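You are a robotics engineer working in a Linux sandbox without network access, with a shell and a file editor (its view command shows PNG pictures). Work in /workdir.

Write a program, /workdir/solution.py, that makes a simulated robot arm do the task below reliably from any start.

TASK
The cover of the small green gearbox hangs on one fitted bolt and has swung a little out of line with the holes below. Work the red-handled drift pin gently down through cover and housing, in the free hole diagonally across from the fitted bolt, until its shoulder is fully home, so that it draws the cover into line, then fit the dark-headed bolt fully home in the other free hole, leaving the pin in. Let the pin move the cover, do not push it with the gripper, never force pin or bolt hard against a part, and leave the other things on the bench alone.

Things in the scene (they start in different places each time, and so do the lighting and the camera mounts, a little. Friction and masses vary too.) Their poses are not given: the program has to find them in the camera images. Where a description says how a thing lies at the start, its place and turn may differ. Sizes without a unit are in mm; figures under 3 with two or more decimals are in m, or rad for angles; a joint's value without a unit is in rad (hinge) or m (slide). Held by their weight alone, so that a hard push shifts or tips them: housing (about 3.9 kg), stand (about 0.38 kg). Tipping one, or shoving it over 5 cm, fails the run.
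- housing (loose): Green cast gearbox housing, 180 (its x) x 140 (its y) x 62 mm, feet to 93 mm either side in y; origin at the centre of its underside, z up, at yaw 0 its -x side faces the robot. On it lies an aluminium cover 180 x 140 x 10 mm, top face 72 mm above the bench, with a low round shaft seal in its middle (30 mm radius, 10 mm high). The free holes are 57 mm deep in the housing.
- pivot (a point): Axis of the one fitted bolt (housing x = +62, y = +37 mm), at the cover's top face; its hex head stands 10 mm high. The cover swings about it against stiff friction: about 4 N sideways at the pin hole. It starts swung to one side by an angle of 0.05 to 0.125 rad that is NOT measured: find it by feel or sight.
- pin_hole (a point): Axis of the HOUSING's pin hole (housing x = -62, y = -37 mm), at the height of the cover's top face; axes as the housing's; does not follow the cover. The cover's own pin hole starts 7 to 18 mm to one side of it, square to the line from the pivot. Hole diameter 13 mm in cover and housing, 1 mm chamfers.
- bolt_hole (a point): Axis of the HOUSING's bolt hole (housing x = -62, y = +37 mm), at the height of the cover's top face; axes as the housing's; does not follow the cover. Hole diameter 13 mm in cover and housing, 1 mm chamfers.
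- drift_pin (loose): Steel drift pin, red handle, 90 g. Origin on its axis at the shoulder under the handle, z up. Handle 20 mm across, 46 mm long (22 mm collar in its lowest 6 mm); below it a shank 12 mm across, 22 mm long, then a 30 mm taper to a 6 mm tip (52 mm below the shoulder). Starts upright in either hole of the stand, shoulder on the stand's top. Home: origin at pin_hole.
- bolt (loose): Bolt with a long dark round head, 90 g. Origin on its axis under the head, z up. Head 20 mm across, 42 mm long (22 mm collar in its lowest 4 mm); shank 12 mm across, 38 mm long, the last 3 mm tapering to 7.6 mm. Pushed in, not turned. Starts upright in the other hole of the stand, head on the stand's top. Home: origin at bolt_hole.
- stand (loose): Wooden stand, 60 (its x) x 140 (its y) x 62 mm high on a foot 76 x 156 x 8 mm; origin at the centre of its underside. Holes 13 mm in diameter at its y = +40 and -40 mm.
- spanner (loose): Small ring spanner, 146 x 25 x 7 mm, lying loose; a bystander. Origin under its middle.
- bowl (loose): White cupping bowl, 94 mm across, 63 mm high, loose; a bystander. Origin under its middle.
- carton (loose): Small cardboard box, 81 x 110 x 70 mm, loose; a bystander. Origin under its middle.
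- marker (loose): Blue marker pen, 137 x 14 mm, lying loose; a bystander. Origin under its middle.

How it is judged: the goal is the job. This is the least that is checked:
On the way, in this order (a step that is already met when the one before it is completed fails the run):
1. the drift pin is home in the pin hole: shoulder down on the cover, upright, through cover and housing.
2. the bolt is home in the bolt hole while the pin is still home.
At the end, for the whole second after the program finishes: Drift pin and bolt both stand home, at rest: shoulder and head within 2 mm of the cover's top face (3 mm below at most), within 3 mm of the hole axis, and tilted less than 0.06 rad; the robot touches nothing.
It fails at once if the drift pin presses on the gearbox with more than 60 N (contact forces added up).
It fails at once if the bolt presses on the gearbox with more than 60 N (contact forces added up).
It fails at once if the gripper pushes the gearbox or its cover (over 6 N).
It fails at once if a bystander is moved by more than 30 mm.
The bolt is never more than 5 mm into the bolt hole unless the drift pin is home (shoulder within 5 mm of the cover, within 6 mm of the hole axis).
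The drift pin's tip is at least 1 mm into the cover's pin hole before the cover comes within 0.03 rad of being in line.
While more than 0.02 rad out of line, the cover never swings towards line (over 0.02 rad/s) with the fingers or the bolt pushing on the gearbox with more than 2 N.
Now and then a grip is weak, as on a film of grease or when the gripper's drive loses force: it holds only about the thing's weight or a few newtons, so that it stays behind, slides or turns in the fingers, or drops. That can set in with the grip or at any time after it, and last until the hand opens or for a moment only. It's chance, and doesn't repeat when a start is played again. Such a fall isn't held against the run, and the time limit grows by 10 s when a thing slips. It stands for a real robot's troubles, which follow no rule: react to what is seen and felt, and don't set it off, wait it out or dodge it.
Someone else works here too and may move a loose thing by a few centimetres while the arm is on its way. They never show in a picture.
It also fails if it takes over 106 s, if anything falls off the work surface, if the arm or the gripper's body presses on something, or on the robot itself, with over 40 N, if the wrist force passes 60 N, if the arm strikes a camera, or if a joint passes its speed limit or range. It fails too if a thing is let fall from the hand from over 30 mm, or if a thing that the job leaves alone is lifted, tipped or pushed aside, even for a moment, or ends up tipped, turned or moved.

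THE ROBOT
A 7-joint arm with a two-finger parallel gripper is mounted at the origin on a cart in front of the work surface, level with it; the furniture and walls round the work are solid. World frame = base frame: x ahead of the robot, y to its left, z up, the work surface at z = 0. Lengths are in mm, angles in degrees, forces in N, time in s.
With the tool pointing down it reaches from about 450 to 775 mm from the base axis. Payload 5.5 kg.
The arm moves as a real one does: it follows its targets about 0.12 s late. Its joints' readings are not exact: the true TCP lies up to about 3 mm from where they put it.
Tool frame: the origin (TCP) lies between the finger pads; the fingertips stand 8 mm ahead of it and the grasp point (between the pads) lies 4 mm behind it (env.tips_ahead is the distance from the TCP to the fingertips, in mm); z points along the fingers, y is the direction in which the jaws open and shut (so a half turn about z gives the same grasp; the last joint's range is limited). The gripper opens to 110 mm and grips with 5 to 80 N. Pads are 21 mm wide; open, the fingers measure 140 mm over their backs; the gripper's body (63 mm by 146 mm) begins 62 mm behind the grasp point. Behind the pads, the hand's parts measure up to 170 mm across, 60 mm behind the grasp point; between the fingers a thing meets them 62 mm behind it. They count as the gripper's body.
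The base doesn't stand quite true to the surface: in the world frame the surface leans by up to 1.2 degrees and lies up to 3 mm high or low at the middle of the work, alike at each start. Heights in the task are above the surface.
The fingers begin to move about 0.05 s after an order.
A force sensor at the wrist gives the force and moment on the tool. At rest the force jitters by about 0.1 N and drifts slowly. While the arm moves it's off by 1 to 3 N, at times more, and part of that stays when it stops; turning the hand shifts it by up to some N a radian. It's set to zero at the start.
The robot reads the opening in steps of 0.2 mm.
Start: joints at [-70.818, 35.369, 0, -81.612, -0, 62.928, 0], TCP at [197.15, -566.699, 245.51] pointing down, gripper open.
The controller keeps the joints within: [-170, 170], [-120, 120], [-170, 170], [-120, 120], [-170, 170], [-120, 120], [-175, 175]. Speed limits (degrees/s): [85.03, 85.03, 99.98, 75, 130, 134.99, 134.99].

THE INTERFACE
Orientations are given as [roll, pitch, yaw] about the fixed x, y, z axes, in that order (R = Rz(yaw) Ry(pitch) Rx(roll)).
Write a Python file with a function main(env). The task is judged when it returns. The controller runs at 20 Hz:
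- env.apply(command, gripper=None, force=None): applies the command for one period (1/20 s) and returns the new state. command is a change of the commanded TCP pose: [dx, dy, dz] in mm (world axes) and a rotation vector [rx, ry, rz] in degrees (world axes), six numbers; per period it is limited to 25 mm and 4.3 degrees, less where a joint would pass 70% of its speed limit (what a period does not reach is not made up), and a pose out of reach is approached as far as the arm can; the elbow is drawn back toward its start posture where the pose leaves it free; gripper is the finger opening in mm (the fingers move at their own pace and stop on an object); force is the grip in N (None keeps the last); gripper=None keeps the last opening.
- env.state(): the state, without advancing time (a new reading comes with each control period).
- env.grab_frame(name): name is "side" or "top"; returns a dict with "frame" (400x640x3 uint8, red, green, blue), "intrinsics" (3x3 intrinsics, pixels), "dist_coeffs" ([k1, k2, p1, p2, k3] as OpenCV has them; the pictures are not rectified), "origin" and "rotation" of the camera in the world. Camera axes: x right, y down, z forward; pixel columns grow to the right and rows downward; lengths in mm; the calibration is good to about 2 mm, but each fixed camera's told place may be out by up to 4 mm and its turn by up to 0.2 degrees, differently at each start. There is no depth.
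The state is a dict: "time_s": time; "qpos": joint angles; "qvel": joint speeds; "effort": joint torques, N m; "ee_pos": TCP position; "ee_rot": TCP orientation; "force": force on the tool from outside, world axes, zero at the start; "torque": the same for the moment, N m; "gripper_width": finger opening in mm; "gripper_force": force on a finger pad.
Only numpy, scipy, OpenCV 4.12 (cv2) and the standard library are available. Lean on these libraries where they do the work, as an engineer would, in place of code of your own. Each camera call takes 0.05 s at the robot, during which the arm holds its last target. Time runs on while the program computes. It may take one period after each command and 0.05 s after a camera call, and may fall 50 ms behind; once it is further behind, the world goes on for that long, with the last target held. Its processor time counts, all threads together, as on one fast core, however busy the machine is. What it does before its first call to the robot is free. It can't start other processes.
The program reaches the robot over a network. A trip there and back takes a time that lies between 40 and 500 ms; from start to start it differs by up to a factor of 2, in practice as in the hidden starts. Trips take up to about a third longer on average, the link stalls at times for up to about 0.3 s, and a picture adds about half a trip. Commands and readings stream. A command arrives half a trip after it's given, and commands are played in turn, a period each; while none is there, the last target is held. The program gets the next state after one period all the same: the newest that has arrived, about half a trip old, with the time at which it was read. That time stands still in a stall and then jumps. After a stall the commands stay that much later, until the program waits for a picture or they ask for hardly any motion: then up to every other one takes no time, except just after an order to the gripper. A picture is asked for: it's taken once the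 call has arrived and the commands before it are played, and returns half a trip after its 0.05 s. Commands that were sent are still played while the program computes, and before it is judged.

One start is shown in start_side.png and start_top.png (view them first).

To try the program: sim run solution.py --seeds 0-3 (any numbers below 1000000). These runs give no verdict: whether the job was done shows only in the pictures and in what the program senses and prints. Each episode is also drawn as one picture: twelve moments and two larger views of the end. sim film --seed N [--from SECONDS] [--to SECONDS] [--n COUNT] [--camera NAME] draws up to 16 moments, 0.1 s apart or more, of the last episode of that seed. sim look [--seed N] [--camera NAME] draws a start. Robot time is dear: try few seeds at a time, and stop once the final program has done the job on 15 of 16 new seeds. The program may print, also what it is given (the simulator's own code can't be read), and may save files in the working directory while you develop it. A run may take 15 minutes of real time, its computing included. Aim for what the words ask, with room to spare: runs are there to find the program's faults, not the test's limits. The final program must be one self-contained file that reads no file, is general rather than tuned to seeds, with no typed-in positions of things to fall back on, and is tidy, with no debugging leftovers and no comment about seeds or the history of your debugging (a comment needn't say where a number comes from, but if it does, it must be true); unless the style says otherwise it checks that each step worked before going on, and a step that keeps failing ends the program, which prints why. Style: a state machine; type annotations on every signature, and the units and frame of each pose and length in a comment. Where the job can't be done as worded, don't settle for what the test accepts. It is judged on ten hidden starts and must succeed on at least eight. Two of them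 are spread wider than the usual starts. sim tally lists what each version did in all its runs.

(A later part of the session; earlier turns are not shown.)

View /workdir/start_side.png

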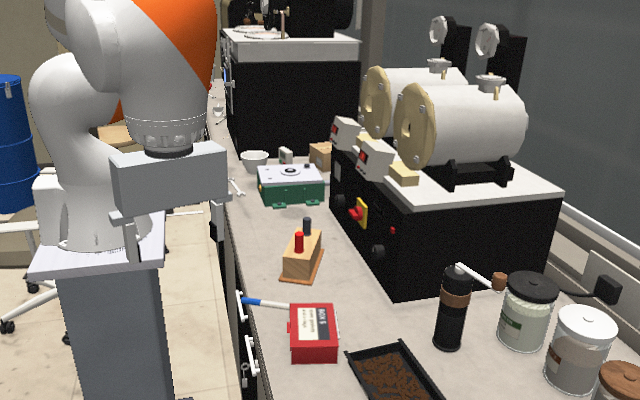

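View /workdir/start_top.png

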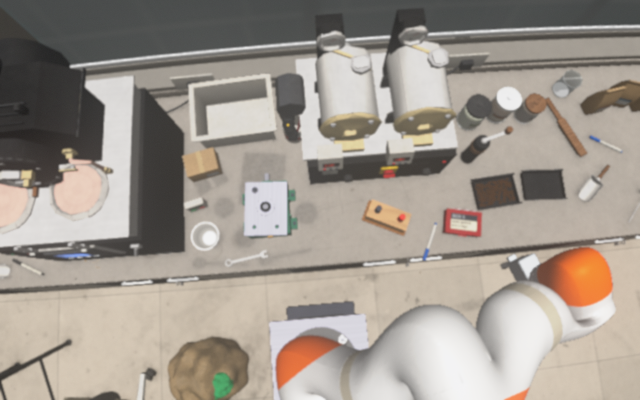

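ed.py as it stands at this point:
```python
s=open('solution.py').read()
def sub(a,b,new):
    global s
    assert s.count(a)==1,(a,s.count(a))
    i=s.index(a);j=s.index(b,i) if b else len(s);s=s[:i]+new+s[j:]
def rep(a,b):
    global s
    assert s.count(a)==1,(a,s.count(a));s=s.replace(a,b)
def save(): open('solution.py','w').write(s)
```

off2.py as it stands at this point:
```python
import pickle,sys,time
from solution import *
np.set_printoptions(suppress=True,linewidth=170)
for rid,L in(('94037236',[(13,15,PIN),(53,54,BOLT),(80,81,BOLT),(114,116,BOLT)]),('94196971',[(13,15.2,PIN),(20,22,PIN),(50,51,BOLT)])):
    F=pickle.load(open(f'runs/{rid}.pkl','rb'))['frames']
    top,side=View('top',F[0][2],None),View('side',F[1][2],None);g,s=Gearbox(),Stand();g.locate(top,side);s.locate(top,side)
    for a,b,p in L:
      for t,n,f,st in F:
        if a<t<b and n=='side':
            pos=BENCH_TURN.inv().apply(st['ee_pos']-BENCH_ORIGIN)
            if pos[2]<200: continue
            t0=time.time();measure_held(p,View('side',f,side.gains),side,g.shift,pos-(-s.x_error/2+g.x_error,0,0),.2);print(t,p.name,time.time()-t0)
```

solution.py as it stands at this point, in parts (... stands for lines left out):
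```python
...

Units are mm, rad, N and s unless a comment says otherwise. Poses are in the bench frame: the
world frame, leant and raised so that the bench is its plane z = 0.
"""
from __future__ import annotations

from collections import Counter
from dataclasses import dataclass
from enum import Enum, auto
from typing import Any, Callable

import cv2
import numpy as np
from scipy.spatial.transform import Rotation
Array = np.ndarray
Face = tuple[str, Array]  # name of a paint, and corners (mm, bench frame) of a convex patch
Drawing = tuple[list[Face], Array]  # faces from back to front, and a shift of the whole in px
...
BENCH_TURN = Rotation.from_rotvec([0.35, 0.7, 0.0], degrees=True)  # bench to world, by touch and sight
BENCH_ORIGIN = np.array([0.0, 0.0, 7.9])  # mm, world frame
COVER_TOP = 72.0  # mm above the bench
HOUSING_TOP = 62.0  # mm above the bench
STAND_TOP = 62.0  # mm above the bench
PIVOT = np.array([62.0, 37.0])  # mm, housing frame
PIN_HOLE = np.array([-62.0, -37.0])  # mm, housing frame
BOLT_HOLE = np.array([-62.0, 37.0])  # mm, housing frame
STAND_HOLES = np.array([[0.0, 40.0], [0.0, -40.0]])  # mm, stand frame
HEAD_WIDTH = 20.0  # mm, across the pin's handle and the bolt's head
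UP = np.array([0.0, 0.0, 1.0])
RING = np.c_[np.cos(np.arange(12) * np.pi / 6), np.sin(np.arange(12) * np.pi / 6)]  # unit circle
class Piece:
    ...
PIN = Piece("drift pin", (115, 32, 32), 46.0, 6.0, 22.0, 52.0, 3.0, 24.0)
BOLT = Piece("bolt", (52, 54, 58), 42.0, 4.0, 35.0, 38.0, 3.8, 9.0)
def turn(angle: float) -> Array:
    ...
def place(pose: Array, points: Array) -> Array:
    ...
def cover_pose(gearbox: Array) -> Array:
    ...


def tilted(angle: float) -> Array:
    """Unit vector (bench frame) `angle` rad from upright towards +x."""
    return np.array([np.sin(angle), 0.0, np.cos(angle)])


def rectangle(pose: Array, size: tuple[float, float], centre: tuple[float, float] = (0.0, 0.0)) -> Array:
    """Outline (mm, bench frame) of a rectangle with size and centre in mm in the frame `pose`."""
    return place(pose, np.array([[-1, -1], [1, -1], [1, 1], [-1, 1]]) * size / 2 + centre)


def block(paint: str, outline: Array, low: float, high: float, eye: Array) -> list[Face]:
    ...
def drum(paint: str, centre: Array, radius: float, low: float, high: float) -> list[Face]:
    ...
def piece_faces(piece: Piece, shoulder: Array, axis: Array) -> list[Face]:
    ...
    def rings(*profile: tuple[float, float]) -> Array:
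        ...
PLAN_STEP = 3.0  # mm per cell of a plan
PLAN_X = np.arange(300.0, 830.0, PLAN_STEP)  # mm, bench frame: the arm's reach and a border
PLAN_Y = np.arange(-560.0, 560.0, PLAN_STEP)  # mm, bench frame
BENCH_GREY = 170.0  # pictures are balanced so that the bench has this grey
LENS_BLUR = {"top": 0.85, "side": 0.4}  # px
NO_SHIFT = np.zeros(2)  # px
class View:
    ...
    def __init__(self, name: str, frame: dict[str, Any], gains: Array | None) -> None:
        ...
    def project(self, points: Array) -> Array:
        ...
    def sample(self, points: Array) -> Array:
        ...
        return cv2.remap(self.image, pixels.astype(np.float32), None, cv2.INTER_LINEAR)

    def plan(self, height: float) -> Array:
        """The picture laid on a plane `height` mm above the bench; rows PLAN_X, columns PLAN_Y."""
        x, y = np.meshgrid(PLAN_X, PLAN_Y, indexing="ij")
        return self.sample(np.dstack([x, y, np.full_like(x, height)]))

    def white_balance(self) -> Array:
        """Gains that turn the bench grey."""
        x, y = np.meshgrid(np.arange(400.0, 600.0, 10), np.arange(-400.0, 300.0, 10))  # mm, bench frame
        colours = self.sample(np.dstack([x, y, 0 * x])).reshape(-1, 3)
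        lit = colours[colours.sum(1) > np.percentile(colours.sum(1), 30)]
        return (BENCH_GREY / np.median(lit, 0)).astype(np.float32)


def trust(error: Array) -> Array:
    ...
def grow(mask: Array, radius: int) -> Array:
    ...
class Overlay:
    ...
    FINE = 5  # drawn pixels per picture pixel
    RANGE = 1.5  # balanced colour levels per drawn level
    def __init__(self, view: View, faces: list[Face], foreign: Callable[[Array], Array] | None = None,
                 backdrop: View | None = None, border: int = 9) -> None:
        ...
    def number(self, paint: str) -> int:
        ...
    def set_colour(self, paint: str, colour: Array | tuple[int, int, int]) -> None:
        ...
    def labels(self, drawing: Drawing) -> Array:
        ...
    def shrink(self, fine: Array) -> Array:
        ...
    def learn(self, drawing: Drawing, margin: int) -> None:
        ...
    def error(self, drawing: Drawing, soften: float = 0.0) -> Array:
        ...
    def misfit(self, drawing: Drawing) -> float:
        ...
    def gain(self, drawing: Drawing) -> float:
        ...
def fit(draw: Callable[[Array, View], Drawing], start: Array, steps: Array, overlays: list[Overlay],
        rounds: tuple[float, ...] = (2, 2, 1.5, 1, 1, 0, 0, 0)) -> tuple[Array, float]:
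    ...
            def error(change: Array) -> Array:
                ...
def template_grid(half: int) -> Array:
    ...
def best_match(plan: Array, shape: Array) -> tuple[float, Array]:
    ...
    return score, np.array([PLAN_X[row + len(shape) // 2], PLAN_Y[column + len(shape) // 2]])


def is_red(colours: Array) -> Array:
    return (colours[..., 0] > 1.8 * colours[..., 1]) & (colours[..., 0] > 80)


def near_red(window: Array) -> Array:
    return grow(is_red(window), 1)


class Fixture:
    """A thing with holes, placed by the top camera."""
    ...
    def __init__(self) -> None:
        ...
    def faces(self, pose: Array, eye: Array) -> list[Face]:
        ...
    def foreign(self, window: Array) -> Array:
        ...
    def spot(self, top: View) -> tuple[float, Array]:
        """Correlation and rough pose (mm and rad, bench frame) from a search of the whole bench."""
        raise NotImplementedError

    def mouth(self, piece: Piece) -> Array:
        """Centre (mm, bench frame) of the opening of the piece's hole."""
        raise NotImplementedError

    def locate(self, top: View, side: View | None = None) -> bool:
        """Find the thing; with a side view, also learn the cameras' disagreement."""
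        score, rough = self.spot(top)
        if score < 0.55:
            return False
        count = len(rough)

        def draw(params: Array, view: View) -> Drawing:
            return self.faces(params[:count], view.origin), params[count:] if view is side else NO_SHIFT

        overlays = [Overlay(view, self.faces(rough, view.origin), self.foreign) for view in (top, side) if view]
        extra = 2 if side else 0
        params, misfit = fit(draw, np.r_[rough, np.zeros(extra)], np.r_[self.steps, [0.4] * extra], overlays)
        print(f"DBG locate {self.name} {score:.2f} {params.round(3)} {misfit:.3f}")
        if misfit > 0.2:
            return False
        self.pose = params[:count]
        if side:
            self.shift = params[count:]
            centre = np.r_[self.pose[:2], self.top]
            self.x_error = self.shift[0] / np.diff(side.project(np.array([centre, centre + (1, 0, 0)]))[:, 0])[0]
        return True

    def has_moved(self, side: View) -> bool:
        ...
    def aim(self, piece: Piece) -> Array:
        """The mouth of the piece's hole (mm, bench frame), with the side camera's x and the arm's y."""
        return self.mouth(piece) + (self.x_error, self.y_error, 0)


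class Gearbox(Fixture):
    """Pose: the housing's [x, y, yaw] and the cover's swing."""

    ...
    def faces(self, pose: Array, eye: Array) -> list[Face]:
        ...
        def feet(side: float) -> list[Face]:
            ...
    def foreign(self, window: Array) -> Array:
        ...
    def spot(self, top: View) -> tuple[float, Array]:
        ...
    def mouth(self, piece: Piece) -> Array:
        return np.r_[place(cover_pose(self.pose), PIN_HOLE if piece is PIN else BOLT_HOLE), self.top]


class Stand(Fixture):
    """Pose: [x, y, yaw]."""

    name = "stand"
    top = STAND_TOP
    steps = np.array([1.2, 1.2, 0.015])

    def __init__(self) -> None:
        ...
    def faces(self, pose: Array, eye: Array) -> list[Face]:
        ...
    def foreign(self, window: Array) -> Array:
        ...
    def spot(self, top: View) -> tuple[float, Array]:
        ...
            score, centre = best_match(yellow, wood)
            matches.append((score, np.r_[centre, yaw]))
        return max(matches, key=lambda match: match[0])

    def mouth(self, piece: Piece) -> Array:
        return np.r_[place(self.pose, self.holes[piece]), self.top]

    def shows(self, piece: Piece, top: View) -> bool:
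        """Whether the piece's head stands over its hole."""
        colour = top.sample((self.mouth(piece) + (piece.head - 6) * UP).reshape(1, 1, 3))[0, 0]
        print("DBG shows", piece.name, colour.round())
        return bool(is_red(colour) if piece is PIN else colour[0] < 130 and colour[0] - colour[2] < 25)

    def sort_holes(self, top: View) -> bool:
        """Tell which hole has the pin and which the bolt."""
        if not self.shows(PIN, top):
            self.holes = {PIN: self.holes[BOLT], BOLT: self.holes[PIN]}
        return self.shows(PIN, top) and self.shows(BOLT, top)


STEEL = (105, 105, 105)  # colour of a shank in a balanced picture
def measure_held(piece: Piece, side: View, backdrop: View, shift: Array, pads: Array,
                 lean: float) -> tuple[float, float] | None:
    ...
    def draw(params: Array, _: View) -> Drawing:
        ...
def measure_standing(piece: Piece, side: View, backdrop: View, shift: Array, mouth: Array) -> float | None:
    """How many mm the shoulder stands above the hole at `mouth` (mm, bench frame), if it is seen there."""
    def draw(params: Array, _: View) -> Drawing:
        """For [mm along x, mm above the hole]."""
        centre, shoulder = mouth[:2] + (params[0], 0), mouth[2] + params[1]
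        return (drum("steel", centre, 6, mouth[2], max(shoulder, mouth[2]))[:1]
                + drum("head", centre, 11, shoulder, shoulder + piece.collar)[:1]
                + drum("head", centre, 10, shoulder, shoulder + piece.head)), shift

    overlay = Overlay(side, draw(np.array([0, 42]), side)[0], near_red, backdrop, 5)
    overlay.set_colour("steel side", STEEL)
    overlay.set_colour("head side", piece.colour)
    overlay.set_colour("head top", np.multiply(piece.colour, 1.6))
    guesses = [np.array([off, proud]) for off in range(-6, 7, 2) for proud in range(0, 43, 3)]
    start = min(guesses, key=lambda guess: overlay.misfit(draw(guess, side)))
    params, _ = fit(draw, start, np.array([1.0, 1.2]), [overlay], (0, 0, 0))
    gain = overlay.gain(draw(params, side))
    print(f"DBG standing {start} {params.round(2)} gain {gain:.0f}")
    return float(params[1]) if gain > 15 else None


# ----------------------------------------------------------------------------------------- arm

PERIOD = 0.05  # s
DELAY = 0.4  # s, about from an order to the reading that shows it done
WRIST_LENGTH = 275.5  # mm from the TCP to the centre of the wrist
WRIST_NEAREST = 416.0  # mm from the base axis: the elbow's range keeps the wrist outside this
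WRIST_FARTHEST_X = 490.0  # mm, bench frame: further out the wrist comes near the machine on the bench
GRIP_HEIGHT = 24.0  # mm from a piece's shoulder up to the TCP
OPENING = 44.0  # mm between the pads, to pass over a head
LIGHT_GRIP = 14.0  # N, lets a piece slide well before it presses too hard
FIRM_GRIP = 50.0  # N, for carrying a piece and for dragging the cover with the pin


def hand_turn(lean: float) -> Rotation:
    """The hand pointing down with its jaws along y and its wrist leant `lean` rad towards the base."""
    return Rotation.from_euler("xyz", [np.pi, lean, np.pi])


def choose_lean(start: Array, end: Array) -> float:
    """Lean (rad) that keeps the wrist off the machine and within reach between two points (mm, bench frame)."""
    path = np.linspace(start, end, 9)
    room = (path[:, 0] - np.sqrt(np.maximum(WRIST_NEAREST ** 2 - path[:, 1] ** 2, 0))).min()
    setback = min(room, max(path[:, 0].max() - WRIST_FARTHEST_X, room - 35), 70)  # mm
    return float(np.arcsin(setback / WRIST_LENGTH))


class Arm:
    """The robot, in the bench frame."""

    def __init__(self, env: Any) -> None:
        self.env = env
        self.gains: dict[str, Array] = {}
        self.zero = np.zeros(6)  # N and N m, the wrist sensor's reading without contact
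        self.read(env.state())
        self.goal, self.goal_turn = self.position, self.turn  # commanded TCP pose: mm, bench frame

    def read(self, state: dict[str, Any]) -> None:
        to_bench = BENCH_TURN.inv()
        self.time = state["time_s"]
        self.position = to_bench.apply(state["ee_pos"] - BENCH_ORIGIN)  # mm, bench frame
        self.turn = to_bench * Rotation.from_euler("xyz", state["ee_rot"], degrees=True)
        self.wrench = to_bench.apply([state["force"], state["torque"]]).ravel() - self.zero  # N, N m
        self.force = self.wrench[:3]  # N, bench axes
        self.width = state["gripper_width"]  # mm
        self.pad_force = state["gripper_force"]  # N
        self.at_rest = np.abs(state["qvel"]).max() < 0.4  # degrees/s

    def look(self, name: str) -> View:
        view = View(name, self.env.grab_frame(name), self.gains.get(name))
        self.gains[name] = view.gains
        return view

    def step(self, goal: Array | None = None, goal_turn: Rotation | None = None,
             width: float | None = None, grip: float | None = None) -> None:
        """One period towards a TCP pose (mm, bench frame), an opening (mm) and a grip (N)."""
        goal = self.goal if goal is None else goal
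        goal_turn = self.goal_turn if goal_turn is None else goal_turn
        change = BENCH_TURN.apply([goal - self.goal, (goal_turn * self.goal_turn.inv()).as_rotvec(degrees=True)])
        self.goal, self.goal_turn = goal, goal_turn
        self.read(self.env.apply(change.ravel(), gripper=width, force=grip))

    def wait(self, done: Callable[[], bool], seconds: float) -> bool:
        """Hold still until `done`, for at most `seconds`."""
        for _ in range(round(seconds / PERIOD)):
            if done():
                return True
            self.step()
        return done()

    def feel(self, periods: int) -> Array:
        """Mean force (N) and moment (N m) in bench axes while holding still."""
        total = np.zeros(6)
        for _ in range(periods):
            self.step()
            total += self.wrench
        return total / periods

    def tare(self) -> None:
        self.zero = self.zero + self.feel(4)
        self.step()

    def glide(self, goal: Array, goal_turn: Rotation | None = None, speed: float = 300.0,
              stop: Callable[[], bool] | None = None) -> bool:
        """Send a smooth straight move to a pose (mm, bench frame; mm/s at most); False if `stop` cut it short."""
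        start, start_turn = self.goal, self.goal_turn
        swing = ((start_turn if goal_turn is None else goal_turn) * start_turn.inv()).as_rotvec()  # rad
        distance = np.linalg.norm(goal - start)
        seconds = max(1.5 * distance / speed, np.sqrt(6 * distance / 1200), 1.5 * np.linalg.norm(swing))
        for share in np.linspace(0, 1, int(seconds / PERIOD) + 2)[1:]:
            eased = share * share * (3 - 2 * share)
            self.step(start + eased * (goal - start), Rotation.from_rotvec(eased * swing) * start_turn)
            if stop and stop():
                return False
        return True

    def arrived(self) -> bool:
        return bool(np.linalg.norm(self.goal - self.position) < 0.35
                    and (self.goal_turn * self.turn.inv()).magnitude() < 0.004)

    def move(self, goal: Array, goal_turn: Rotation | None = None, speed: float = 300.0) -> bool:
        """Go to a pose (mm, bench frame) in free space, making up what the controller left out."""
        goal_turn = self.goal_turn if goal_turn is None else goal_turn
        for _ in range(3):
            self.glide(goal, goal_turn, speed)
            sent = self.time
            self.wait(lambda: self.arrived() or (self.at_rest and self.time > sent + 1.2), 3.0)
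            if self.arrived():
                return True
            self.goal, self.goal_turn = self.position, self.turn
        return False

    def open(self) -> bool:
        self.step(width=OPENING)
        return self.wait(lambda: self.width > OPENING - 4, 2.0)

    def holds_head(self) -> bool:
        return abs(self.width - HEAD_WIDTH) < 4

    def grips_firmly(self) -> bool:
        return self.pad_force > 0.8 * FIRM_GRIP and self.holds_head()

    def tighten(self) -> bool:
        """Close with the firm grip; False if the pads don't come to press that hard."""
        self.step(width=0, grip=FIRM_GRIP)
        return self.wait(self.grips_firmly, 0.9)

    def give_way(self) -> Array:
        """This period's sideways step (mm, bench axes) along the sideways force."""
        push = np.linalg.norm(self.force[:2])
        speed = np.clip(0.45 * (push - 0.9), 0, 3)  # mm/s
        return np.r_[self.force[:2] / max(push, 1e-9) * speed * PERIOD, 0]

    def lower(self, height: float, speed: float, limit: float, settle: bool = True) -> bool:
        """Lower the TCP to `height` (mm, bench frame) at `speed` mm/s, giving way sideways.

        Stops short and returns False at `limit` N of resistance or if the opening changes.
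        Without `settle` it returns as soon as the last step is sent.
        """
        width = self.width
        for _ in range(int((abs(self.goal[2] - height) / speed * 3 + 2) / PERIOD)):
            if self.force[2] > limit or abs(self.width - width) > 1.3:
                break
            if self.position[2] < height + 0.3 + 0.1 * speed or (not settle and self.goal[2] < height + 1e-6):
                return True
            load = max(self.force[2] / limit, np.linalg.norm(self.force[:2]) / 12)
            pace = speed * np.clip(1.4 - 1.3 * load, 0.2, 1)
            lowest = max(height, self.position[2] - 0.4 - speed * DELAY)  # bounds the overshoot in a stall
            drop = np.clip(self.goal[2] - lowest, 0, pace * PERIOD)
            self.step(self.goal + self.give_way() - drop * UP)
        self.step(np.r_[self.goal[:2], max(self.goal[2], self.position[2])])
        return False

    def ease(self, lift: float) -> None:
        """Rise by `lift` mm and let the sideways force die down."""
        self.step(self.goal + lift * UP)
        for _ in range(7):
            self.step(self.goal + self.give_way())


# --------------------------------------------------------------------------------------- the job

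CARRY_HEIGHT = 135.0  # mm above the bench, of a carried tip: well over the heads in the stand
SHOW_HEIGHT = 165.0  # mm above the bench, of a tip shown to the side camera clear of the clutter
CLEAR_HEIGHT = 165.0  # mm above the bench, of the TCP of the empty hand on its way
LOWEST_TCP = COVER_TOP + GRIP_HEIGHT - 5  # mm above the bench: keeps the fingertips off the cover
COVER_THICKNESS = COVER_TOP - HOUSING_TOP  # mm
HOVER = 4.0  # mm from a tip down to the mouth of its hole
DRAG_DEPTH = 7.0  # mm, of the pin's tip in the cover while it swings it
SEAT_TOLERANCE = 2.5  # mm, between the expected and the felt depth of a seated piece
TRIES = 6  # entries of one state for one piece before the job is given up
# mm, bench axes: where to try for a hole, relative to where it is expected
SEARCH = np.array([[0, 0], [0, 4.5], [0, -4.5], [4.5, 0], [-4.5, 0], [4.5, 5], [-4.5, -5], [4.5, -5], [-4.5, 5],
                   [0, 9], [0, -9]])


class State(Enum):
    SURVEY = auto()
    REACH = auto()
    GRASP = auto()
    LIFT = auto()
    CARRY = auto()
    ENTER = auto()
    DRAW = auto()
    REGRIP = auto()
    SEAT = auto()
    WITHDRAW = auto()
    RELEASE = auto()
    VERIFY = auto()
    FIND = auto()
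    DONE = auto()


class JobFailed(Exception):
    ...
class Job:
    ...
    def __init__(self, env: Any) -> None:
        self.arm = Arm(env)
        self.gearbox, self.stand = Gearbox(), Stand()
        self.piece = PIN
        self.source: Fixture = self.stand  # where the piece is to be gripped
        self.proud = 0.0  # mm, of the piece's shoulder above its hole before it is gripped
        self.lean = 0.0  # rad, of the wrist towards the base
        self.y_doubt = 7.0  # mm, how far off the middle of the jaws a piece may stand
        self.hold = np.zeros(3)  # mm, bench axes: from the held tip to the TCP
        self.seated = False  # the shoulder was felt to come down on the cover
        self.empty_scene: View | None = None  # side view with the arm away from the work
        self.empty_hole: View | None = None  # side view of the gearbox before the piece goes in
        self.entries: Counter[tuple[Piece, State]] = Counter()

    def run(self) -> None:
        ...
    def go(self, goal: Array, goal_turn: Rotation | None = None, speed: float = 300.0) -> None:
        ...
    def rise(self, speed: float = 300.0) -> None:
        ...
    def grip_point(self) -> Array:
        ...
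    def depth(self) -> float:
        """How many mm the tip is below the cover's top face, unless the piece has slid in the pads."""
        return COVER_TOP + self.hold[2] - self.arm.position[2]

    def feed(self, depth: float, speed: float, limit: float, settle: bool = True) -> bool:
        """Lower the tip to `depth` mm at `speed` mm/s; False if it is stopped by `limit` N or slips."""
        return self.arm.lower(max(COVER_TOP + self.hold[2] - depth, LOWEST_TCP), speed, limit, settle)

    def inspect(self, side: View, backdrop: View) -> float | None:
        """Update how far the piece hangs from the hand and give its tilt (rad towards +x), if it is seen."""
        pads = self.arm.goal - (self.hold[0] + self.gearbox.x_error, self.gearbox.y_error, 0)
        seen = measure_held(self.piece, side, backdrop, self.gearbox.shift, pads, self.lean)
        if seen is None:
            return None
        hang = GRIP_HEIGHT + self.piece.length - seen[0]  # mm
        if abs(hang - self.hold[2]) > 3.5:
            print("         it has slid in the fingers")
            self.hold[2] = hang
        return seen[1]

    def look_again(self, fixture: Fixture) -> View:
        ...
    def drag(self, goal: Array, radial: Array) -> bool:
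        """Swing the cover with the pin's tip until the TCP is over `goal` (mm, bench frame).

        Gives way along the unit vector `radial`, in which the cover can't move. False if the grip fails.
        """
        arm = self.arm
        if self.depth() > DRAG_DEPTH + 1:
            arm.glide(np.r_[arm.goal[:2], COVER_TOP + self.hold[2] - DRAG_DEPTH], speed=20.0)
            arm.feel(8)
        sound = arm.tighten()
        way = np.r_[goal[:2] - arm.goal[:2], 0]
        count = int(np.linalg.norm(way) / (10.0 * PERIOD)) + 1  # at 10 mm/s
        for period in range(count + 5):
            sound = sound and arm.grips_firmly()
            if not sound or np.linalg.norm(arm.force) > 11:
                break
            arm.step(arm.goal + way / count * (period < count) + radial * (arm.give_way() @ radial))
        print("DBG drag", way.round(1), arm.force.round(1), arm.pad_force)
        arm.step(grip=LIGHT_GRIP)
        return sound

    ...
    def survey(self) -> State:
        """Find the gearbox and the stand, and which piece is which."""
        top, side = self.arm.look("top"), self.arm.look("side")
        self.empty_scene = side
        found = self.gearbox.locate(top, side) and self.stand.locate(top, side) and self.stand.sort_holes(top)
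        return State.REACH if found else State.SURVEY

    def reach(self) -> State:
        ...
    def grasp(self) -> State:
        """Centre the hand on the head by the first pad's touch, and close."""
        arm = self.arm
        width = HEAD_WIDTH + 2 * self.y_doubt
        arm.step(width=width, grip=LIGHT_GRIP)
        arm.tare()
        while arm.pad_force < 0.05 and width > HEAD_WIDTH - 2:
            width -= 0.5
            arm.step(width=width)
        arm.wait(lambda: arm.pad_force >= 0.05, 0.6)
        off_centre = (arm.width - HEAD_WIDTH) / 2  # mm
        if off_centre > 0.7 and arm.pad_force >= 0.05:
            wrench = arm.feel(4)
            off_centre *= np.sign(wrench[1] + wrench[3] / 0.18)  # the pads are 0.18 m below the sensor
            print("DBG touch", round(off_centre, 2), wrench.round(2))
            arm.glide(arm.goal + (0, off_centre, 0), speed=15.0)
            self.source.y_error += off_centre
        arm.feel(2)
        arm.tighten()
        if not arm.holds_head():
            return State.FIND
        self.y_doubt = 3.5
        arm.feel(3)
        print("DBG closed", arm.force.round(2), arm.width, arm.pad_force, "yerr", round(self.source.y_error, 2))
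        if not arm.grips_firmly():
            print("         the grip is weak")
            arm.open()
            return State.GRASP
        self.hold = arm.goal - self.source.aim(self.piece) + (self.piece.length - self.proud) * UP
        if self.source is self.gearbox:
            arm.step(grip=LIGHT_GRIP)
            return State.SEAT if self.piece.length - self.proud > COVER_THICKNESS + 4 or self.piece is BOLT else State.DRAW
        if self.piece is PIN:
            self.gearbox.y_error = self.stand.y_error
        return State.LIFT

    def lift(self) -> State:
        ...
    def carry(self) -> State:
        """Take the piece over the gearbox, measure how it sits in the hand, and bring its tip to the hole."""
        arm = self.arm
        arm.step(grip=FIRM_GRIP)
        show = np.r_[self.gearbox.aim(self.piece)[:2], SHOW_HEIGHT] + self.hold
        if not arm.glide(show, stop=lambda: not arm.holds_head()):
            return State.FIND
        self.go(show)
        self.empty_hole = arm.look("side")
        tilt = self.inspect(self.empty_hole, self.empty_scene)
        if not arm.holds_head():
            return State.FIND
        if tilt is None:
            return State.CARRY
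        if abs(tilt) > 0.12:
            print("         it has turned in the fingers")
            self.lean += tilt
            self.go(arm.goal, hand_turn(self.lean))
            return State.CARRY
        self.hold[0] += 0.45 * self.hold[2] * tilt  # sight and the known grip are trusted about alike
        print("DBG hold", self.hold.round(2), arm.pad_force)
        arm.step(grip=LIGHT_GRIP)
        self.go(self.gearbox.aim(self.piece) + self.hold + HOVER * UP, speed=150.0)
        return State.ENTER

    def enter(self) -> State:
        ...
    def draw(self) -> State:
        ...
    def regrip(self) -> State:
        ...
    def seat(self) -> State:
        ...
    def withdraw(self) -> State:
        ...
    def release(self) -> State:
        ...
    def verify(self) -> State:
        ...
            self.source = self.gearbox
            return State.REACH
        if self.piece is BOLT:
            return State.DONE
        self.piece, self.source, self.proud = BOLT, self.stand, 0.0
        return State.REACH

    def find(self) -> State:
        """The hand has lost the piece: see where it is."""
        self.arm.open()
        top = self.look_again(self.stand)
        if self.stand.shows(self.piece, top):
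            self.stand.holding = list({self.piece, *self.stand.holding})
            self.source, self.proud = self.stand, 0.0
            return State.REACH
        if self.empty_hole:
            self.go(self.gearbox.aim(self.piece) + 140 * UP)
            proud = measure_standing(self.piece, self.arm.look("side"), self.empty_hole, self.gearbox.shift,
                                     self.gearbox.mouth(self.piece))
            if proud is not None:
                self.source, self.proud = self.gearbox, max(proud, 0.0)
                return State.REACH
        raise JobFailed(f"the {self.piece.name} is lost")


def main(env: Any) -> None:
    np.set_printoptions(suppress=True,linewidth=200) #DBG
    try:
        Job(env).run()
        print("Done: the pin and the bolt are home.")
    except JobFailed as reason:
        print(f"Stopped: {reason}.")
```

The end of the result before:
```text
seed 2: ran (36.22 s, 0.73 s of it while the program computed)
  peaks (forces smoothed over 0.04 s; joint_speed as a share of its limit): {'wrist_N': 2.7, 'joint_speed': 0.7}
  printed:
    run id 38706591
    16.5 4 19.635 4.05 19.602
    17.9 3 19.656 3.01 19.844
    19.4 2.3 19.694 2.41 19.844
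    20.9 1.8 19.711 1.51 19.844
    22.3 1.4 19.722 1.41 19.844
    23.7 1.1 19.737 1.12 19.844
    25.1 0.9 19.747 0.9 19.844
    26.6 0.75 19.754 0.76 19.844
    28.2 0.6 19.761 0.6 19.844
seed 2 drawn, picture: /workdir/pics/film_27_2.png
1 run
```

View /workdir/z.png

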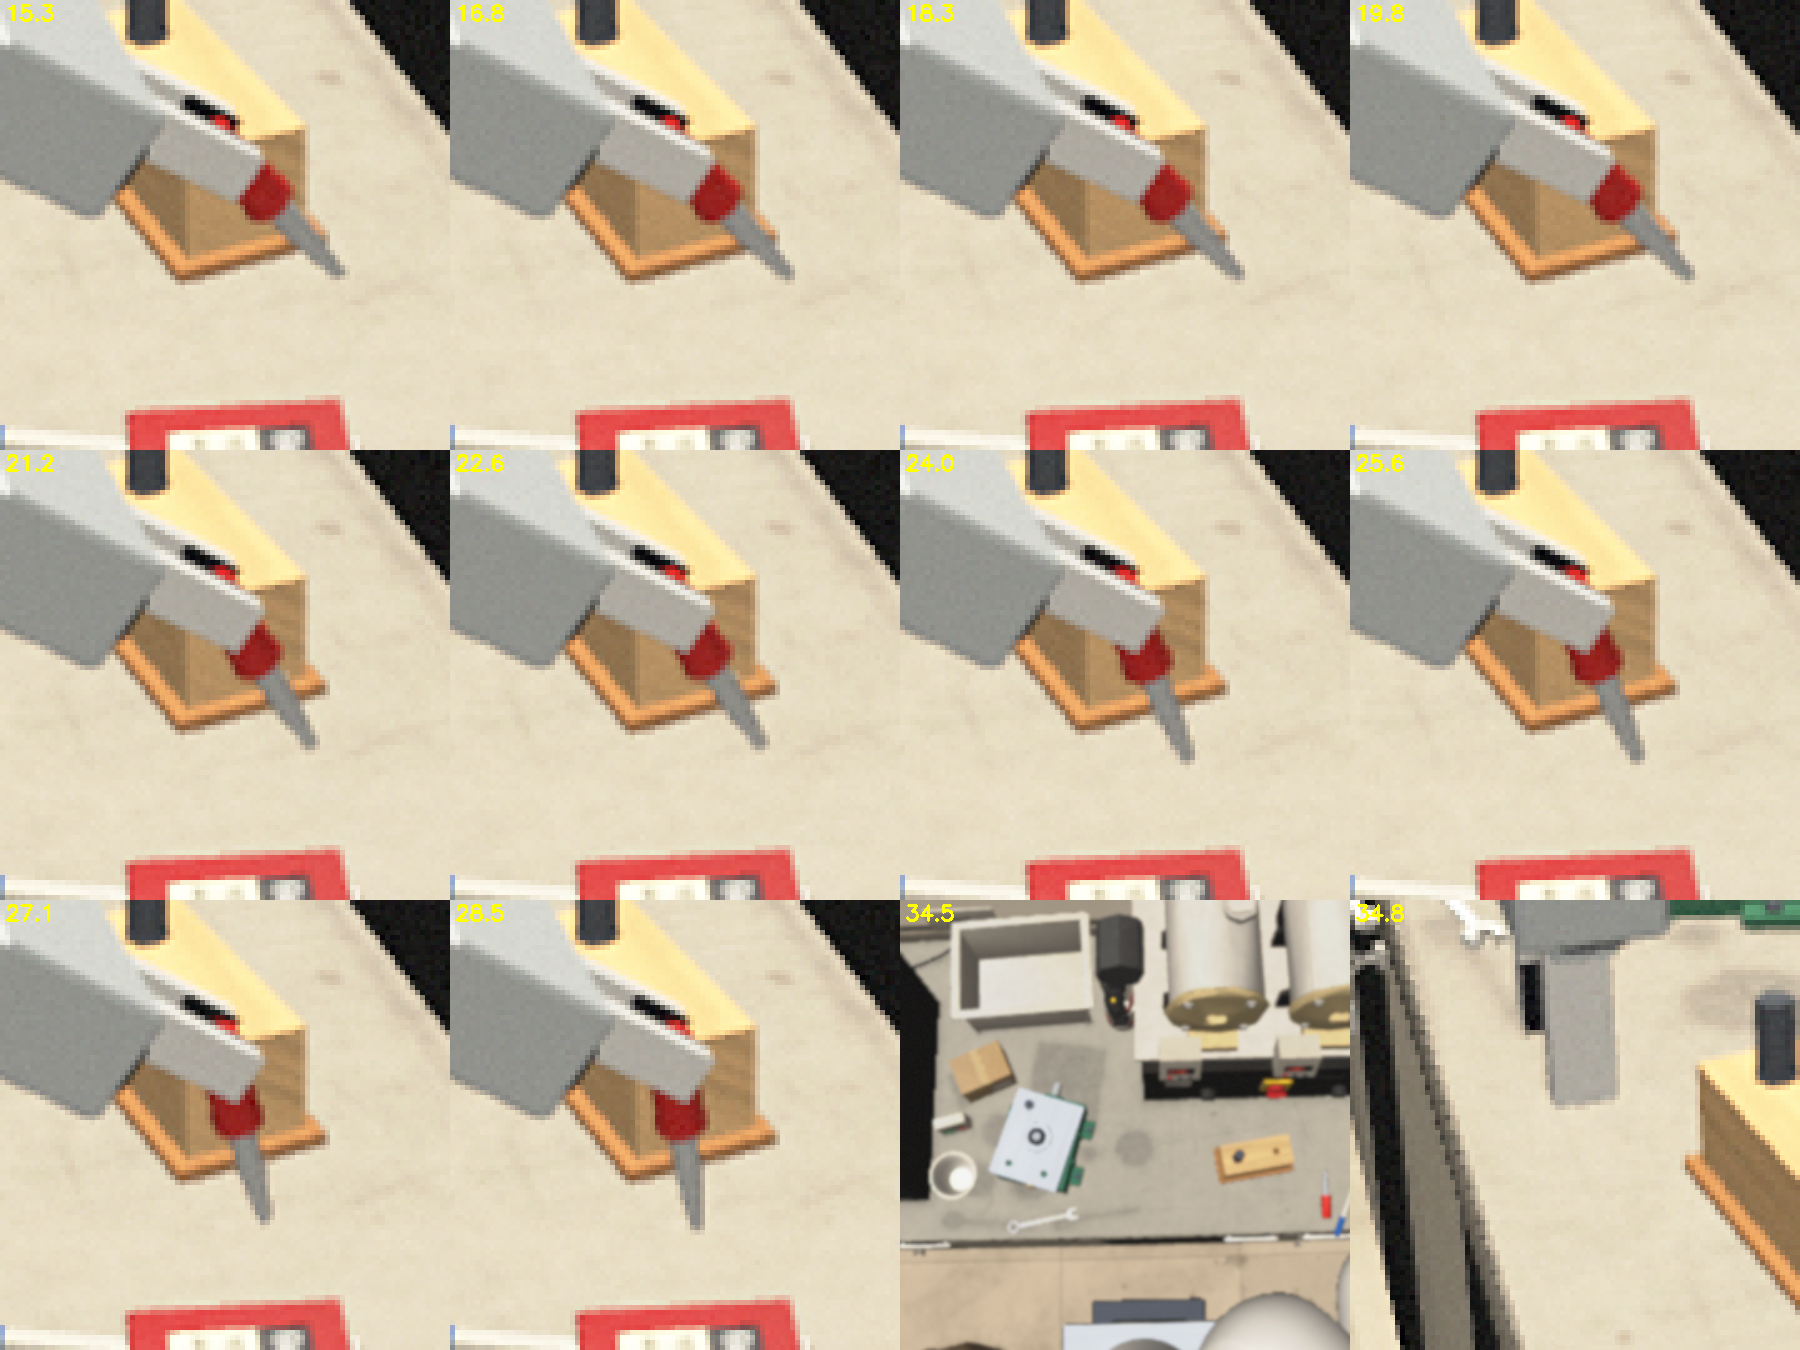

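```bash
cd /workdir; python3 - <<'E'
from ed import *
rep('''def rectangle(''','''def within(pose: Array, size: tuple[float, float], points: Array) -> Array:
    """Which points (mm, bench frame) lie over a rectangle of `size` mm centred in the frame `pose`."""
    return (np.abs((points[..., :2] - pose[:2]) @ turn(pose[2])) < np.divide(size, 2)).all(-1)


def rectangle(''')
rep('''    def locate(self''','''    def height_under(self, points: Array) -> Array:
        """How high (mm above the bench) the thing is under each point (mm, bench frame)."""
        raise NotImplementedError

    def locate(self''')
rep('''PIN_HOLE if piece is PIN else BOLT_HOLE), self.top]
''','''PIN_HOLE if piece is PIN else BOLT_HOLE), self.top]

    def height_under(self, points: Array) -> Array:
        cover = cover_pose(self.pose)
        raised = [np.linalg.norm(points[..., :2] - place(cover, centre), axis=-1) < radius
                  for centre, radius in (((0, 0), 32), (PIVOT, 12))]
        return np.select([raised[0] | raised[1], within(cover, (186, 146), points),
                          within(self.pose, (186, 146), points), within(self.pose, (142, 192), points)],
                         [COVER_TOP + 10, COVER_TOP, HOUSING_TOP, 12], 0)
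''')
sub("    def shows(","    def sort_holes",'''    def height_under(self, points: Array) -> Array:
        return np.select([within(self.pose, (66, 146), points), within(self.pose, (82, 162), points)], [STAND_TOP, 8], 0)

''')
rep('''        return self.mouth(piece) + (self.x_error, self.y_error, 0)
''','''        return self.mouth(piece) + (self.x_error, self.y_error, 0)

    def shows(self, piece: Piece, top: View) -> bool:
        """Whether the top view has the piece's head standing over its hole."""
        return bool(is_head(piece, top.sample((self.mouth(piece) + (piece.head - 6) * UP).reshape(1, 1, 3)))[0, 0])
''')
rep('''def near_red(''','''def is_head(piece: Piece, colours: Array) -> Array:
    """Which colours of the top view may be the piece's head."""
    return is_red(colours) if piece is PIN else (colours.max(-1) < 135) & (np.diff(colours[..., :2])[..., 0] ** 2 < 400)


def near_red(''')
rep('''    def white_balance(''','''    def without_small_things(self) -> View:
        """A copy from which things as thin as the pieces are wiped."""
        wiped = copy(self)
        wiped.image = cv2.medianBlur(np.clip(self.image, 0, 255).astype(np.uint8), 21).astype(np.float32)
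        return wiped

    def white_balance(''')
rep("from dataclasses","from copy import copy\nfrom dataclasses")
rep('''    return float(params[1]) if gain > 15 else None

''','''    return float(params[1]) if gain > 15 else None


def find_lying(piece: Piece, top: View, side: View, before: View, shift: Array,
               height_under: Callable[[Array], Array]) -> tuple[Array, float] | None:
    """Middle of the head (mm, bench frame) and heading of the tip (rad) of a piece lying on its side.

    `before` is a top view from before it fell, `shift` (px) corrects the side camera, and
    `height_under` gives the height (mm) of what it may lie on.
    """
    radius = HEAD_WIDTH / 2 + 1  # mm, of the collar it lies on
    plan = top.plan(radius)
    new = is_head(piece, plan) & ~is_head(piece, before.plan(radius))
    new = cv2.morphologyEx(new.astype(np.uint8), cv2.MORPH_OPEN, np.ones((3, 3)))
    _, _, stats, centroids = cv2.connectedComponentsWithStats(new)
    backdrops = {view: view.without_small_things() for view in (top, side)}
    finds = []
    for blob in 1 + np.argsort(-stats[1:, cv2.CC_STAT_AREA])[:4]:
        low = np.r_[(PLAN_X[0], PLAN_Y[0]) + PLAN_STEP * centroids[blob, ::-1], radius]
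        on_ray = [low + (top.origin - low) * rest / (top.origin[2] - radius) for rest in (COVER_TOP, STAND_TOP, 0)]
        middle = next(point for point in on_ray if height_under(point) > point[2] - radius - 1)

        def draw(params: Array, view: View) -> Drawing:
            """For [x mm, y mm, heading rad]."""
            axis = -np.r_[turn(params[2])[:, 0], 0]
            faces = piece_faces(piece, np.r_[params[:2], middle[2]] - piece.head / 2 * axis, axis)
            return faces, shift if view is side else NO_SHIFT

        around = drum("", middle[:2], 80, middle[2] - radius, middle[2] + radius)
        overlays = [Overlay(view, around, None, backdrops[view], 2) for view in (top, side)]
        for overlay, steel, light in zip(overlays, (225, 190), (1.7, 1.3)):  # both look at its lit side
            overlay.set_colour("steel", (steel, steel, steel))
            overlay.set_colour("head", np.multiply(piece.colour, light))
        guesses = [np.r_[middle[:2], heading] for heading in np.radians(np.arange(0, 360, 15))]
        rough = min(guesses, key=lambda guess: overlays[0].misfit(draw(guess, top)))
        for flip in (0, np.pi):
            params, _ = fit(draw, rough + (0, 0, flip), np.array([1.2, 1.2, 0.04]), overlays[:1], (1, 1, 0, 0))
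            overlays[1].learn(draw(params, side), 2)
            gain = sum(overlay.gain(draw(params, overlay.view)) for overlay in overlays)
            print("DBG lying", params.round(2), middle[2], [round(o.gain(draw(params, o.view))) for o in overlays])
            finds.append((gain, np.r_[params[:2], middle[2]], float(params[2])))
    best = max(finds, key=lambda find: find[0], default=None)
    return best[1:] if best and best[0] > 60 else None

''')
sub("WRIST_FARTHEST_X =","GRIP_HEIGHT =",'''MACHINE_X = 585.0  # mm, bench frame: the front of the fixed machine at the back of the bench, where y < 0
''')
sub("def hand_turn(","class Arm:",'''def hand_turn(lean: float, yaw: float = 0.0) -> Rotation:
    """The hand pointing down, its jaws `yaw` rad from the y axis, its wrist leant `lean` rad towards -x."""
    return Rotation.from_euler("y", -lean) * Rotation.from_euler("xyz", [np.pi, 0, np.pi + yaw])


def choose_lean(start: Array, end: Array) -> float:
    """Lean (rad) that keeps the wrist off the machine and within reach between two points (mm, bench frame)."""
    path = np.linspace(start, end, 9)
    room = (path[:, 0] - np.sqrt(np.maximum(WRIST_NEAREST ** 2 - path[:, 1] ** 2, 0))).min()  # mm
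    needed = 1.8 * (path[:, 0].max() + 60 - MACHINE_X)  # mm: the flange, halfway up to the wrist, needs 60 mm
    setback = min(room, max(needed, room - 40), 70)  # mm, with reach to spare in case a thing is moved
    return float(np.arcsin(setback / WRIST_LENGTH))


def hand_outline(tcp: Array, attitude: Rotation) -> Array:
    """Points (mm, bench frame) on the open fingertips and on the underside of the hand's body."""
    tips = [(x, side * y, 8) for x in (-11, 0, 11) for y in (OPENING / 2, OPENING / 2 + 15) for side in (-1, 1)]
    body = [(x, y, -64) for x in np.linspace(-32, 32, 5) for y in np.linspace(-85, 85, 11)]
    return tcp + attitude.apply(tips + body)


''')
rep("FIRM_GRIP = 50.0","SWING_GRIP = 0.85  # N, bears a piece's weight but lets it swing down\nFIRM_GRIP = 50.0")
rep('''    def give_way(''','''    def loosen(self) -> None:
        """Ease the pads down to the swing grip, far below the least that can be ordered, by their opening."""
        width = HEAD_WIDTH - 0.5  # mm
        self.step(width=width, grip=LIGHT_GRIP)
        self.wait(lambda: self.pad_force < LIGHT_GRIP, 1.0)
        for _ in range(round(6.0 / PERIOD)):
            read_at = self.time
            self.step(width=width)
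            if self.pad_force < 1.06 * SWING_GRIP:
                break
            if self.time > read_at:
                width += min(0.0025 * (self.pad_force - SWING_GRIP), 0.015)  # the pads yield about 25 N/mm
        self.feel(6)
        print("DBG loosen", width, self.pad_force)

    def give_way(''')
import re
s_=open('solution.py').read()
rep("1.5 * np.linalg.norm(swing))","1.2 * np.linalg.norm(swing))")
rep("TRIES = 6 ","TRIES = 8 ")
rep("# mm, bench axes: where to try","PARK = np.array([330.0, -450.0, 230.0])  # mm, bench frame: a TCP position that hides none of the work\nEND_GRIP = 10.0  # mm from the end of a lying piece's head to the middle of the pads\nSWING_LEFT = 0.28  # rad, about how far from upright a piece stops swinging\n# mm, bench axes: where to try")
rep("    FIND = auto()\n","    FIND = auto()\n    PICK_UP = auto()\n    UPRIGHT = auto()\n")
rep('''        self.seated = False  # the''','''        self.turned = False  # the piece is no longer as upright as it was gripped
        self.lying = (np.zeros(3), 0.0)  # middle of a fallen piece's head (mm, bench frame), heading of its tip (rad)
        self.seated = False  # the''')
rep('''        self.empty_hole: View''','''        self.first_top: View | None = None  # top view before anything could fall
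        self.empty_hole: View''')
rep("        self.empty_scene = side\n","        self.first_top, self.empty_scene = top, side\n")
rep('''        if abs(tilt) > 0.12:
            print("         it has turned in the fingers")
            self.lean += tilt
            self.go(arm.goal, hand_turn(self.lean))
            return State.CARRY
        self.hold[0] += 0.45 * self.hold[2] * tilt  # sight and the known grip are trusted about alike
''','''        if self.turned or abs(tilt) > 0.12:
            print("         it has turned in the fingers")
            self.turned = abs(tilt) > 0.08
            self.lean += tilt
            self.go(arm.goal, hand_turn(self.lean))
            if self.turned:
                return State.CARRY
        else:
            self.hold[0] += 0.45 * self.hold[2] * tilt  # sight and the known grip are trusted about alike
''')
rep("if not arm.glide(show, stop=","if not arm.glide(show, hand_turn(self.lean), 380.0, stop=")
rep('''    def inspect(''','''    def height_under(self, points: Array) -> Array:
        """Height (mm above the bench) of the known things under each point (mm, bench frame)."""
        other, fixture = (BOLT, self.stand) if self.piece is PIN else (PIN, self.gearbox)
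        on_other = np.linalg.norm(points[..., :2] - fixture.mouth(other)[:2], axis=-1) < HEAD_WIDTH
        on_machine = (points[..., 0] > MACHINE_X) & (points[..., 1] < 0)
        return np.select([on_machine, on_other], [np.inf, fixture.top + other.head],
                         np.maximum(self.gearbox.height_under(points), self.stand.height_under(points)))

    def inspect(''')
sub("    def find(self)","def main(",'''    def find(self) -> State:
        """The hand has lost the piece: see whether it stands in a hole or lies somewhere."""
        arm = self.arm
        arm.open()
        self.rise()
        self.go(PARK, hand_turn(0), 380.0)
        top, side = arm.look("top"), arm.look("side")
        for fixture in (self.stand, self.gearbox):
            fixture.locate(top)
        self.proud, self.turned = 0.0, False
        if self.stand.shows(self.piece, top):
            self.stand.holding = list({self.piece, *self.stand.holding})
            self.source = self.stand
            return State.REACH
        shift = (self.stand.shift + self.gearbox.shift) / 2
        lying = find_lying(self.piece, top, side, self.first_top, shift, self.height_under)
        if lying:
            self.lying = lying
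            return State.PICK_UP
        proud = self.empty_hole and measure_standing(self.piece, side, self.empty_hole, self.gearbox.shift,
                                                     self.gearbox.mouth(self.piece))
        if proud is None and not self.gearbox.shows(self.piece, top):
            raise JobFailed(f"the {self.piece.name} is lost")
        self.source, self.proud = self.gearbox, max(proud or 0.0, 0.0)
        return State.REACH

    def pick_up(self) -> State:
        """Grip the lying piece across the end of its head and raise it."""
        arm = self.arm
        middle, heading = self.lying
        yaw = (heading + np.pi / 2) % np.pi - np.pi / 2  # rad
        errors = np.mean([(thing.x_error / 2, thing.y_error) for thing in (self.stand, self.gearbox)], 0)
        grip = middle + np.r_[errors - (self.piece.head / 2 - END_GRIP) * turn(heading)[:, 0], 0]
        setback = np.clip(0, grip[0] + 90 - MACHINE_X if grip[1] < 80 else 0, 70)  # mm: the wrist is low here
        attitude = hand_turn(min(np.arcsin(setback / WRIST_LENGTH), np.arcsin(reach_room(grip) / WRIST_LENGTH)), yaw)
        surface = middle[2] - HEAD_WIDTH / 2 - 1  # mm above the bench
        grip[2] = surface + 2.5 - hand_outline(np.zeros(3), attitude)[:, 2].min()
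        outline = hand_outline(grip, attitude)
        print("DBG pick", grip.round(1), yaw, setback, (outline[:, 2] - self.height_under(outline)).min())
        if (outline[:, 2] < self.height_under(outline) + 2).any():
            raise JobFailed(f"the {self.piece.name} lies where the hand can't get at it")
        turning_place = np.array([MACHINE_X - 130, grip[1], CLEAR_HEIGHT])
        arm.glide(turning_place, hand_turn(0, yaw))
        arm.glide(np.r_[grip[:2], CLEAR_HEIGHT], attitude)
        self.go(grip + 25 * UP)
        arm.tare()
        if arm.lower(grip[2], 12.0, 3.0):
            for width in np.arange(OPENING, HEAD_WIDTH - 4, -1.5):
                arm.step(width=width, grip=LIGHT_GRIP)
            while not (arm.tighten() and arm.feel(4) is not None and arm.grips_firmly()) and arm.holds_head():
                break
        if not arm.grips_firmly():
            return State.FIND
        arm.glide(np.r_[grip[:2], CLEAR_HEIGHT], speed=200.0)
        arm.glide(turning_place, hand_turn(0, yaw))
        return State.UPRIGHT if arm.holds_head() else State.FIND

    def upright(self) -> State:
        """Over the gearbox, loosen the grip until the piece swings tip down."""
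        arm = self.arm
        hole = self.gearbox.aim(self.piece)
        self.lean = min(choose_lean(hole, hole), 0.15)
        self.hold = np.array([0, 0, self.piece.head - END_GRIP + self.piece.length])
        # Leaning towards the tip by the angle it will stop short leaves the usual grip.
        lean = self.lean + np.sign(np.cos(self.lying[1])) * SWING_LEFT
        x = hole[0] + WRIST_LENGTH * (np.sin(lean) - np.sin(self.lean))  # the wrist stays where it can reach
        arm.glide(np.r_[arm.goal[:2], CARRY_HEIGHT + self.hold[2]])
        self.go(np.array([x, hole[1], arm.goal[2]]), hand_turn(lean))
        arm.loosen()
        arm.tighten()
        self.turned = True
        return State.CARRY if arm.holds_head() else State.FIND


''')
rep('''            while not (arm.tighten() and arm.feel(4) is not None and arm.grips_firmly()) and arm.holds_head():
                break
''','''            arm.tighten()
            arm.feel(3)
''')
rep('''    room = (path[:, 0] - np.sqrt(np.maximum(WRIST_NEAREST ** 2 - path[:, 1] ** 2, 0))).min()  # mm
''','''    room = min(reach_room(point) for point in path)  # mm
''')
rep('''def choose_lean(''','''def reach_room(tcp: Array) -> float:
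    """How many mm the wrist can be set back along x from over a TCP position (mm, bench frame)."""
    return float(tcp[0] - np.sqrt(max(WRIST_NEAREST ** 2 - tcp[1] ** 2, 0)))


def choose_lean(''')
sub("        setback = np.clip(0,","        surface =",'''        needed = grip[0] + 90 - MACHINE_X if grip[1] < 80 else 0  # mm: here the wrist is as low as the machine
        setback = min(max(needed, 0), reach_room(grip), 70)  # mm
        attitude = hand_turn(np.arcsin(setback / WRIST_LENGTH), yaw)
''')
save()
E
cat > off3.py <<'E'
import pickle,sys,time
from solution import *
np.set_printoptions(suppress=True,linewidth=170)
for rid in('97527537','38706591'):
    F=pickle.load(open(f'runs/{rid}.pkl','rb'))['frames']
    top,side=View('top',F[0][2],None),View('side',F[1][2],None);j=Job.__new__(Job);j.gearbox,j.stand=g,s=Gearbox(),Stand();g.locate(top,side);s.locate(top,side);s.sort_holes(top);j.piece=PIN
    last={n:View(n,f,(top if n=='top' else side).gains) for t,n,f,_ in F};g.locate(last['top'])
    for p in(PIN,BOLT):
        t=time.time();print(find_lying(p,last['top'],last['side'],top,g.shift,j.height_under),time.time()-t)
E
OMP_NUM_THREADS=1 python3 off3.py | grep -v locate
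```

```text
DBG lying [ 493.31 -203.47    1.48] 11.0 [10, -28]
DBG lying [ 492.73 -203.68    4.61] 11.0 [10, -24]
DBG lying [566.51  37.8    4.69] 11.0 [81, 15]
DBG lying [566.42  37.39   7.82] 11.0 [58, 17]
(array([566.51290935,  37.79532778,  11.        ]), 4.694349270725796) 0.14429211616516113
DBG lying [358.46 -74.24   2.54] 11.0 [81, -20]
DBG lying [352.53 -69.69   5.59] 11.0 [72, 0]
DBG lying [442.63 213.35   1.16] 11.0 [22, 7]
DBG lying [442.45 218.48   4.9 ] 11.0 [22, 11]
DBG lying [ 389.42 -315.2     6.13] 11.0 [26, -1]
DBG lying [ 389.64 -314.28    8.65] 11.0 [26, 0]
DBG lying [449.02 169.8    5.39] 11.0 [24, -12]
DBG lying [450.27 169.31   7.96] 11.0 [22, 11]
(array([352.52761559, -69.69329637,  11.        ]), 5.593923830199769) 0.2648661136627197
DBG lying [ 374.1  -378.98    3.11] 11.0 [64, 78]
DBG lying [ 373.79 -378.96    6.26] 11.0 [71, 73]
(array([ 373.7866773 , -378.96185156,   11.        ]), 6.261836510741551) 0.08942985534667969
DBG lying [ 359.39 -479.78    4.7 ] 11.0 [33, 0]
DBG lying [ 355.44 -486.      8.24] 11.0 [13, 11]
DBG lying [ 354.21 -560.35    1.49] 11.0 [39, -1]
DBG lying [ 349.24 -551.4     4.81] 11.0 [15, 0]
DBG lying [ 373.13 -560.7     0.11] 11.0 [24, -208]
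DBG lying [ 368.18 -562.18    3.23] 11.0 [20, -139]
DBG lying [ 306.16 -447.25    3.17] 11.0 [13, -51]
DBG lying [ 306.25 -448.32    6.08] 11.0 [31, -21]
None 0.2676384449005127
```

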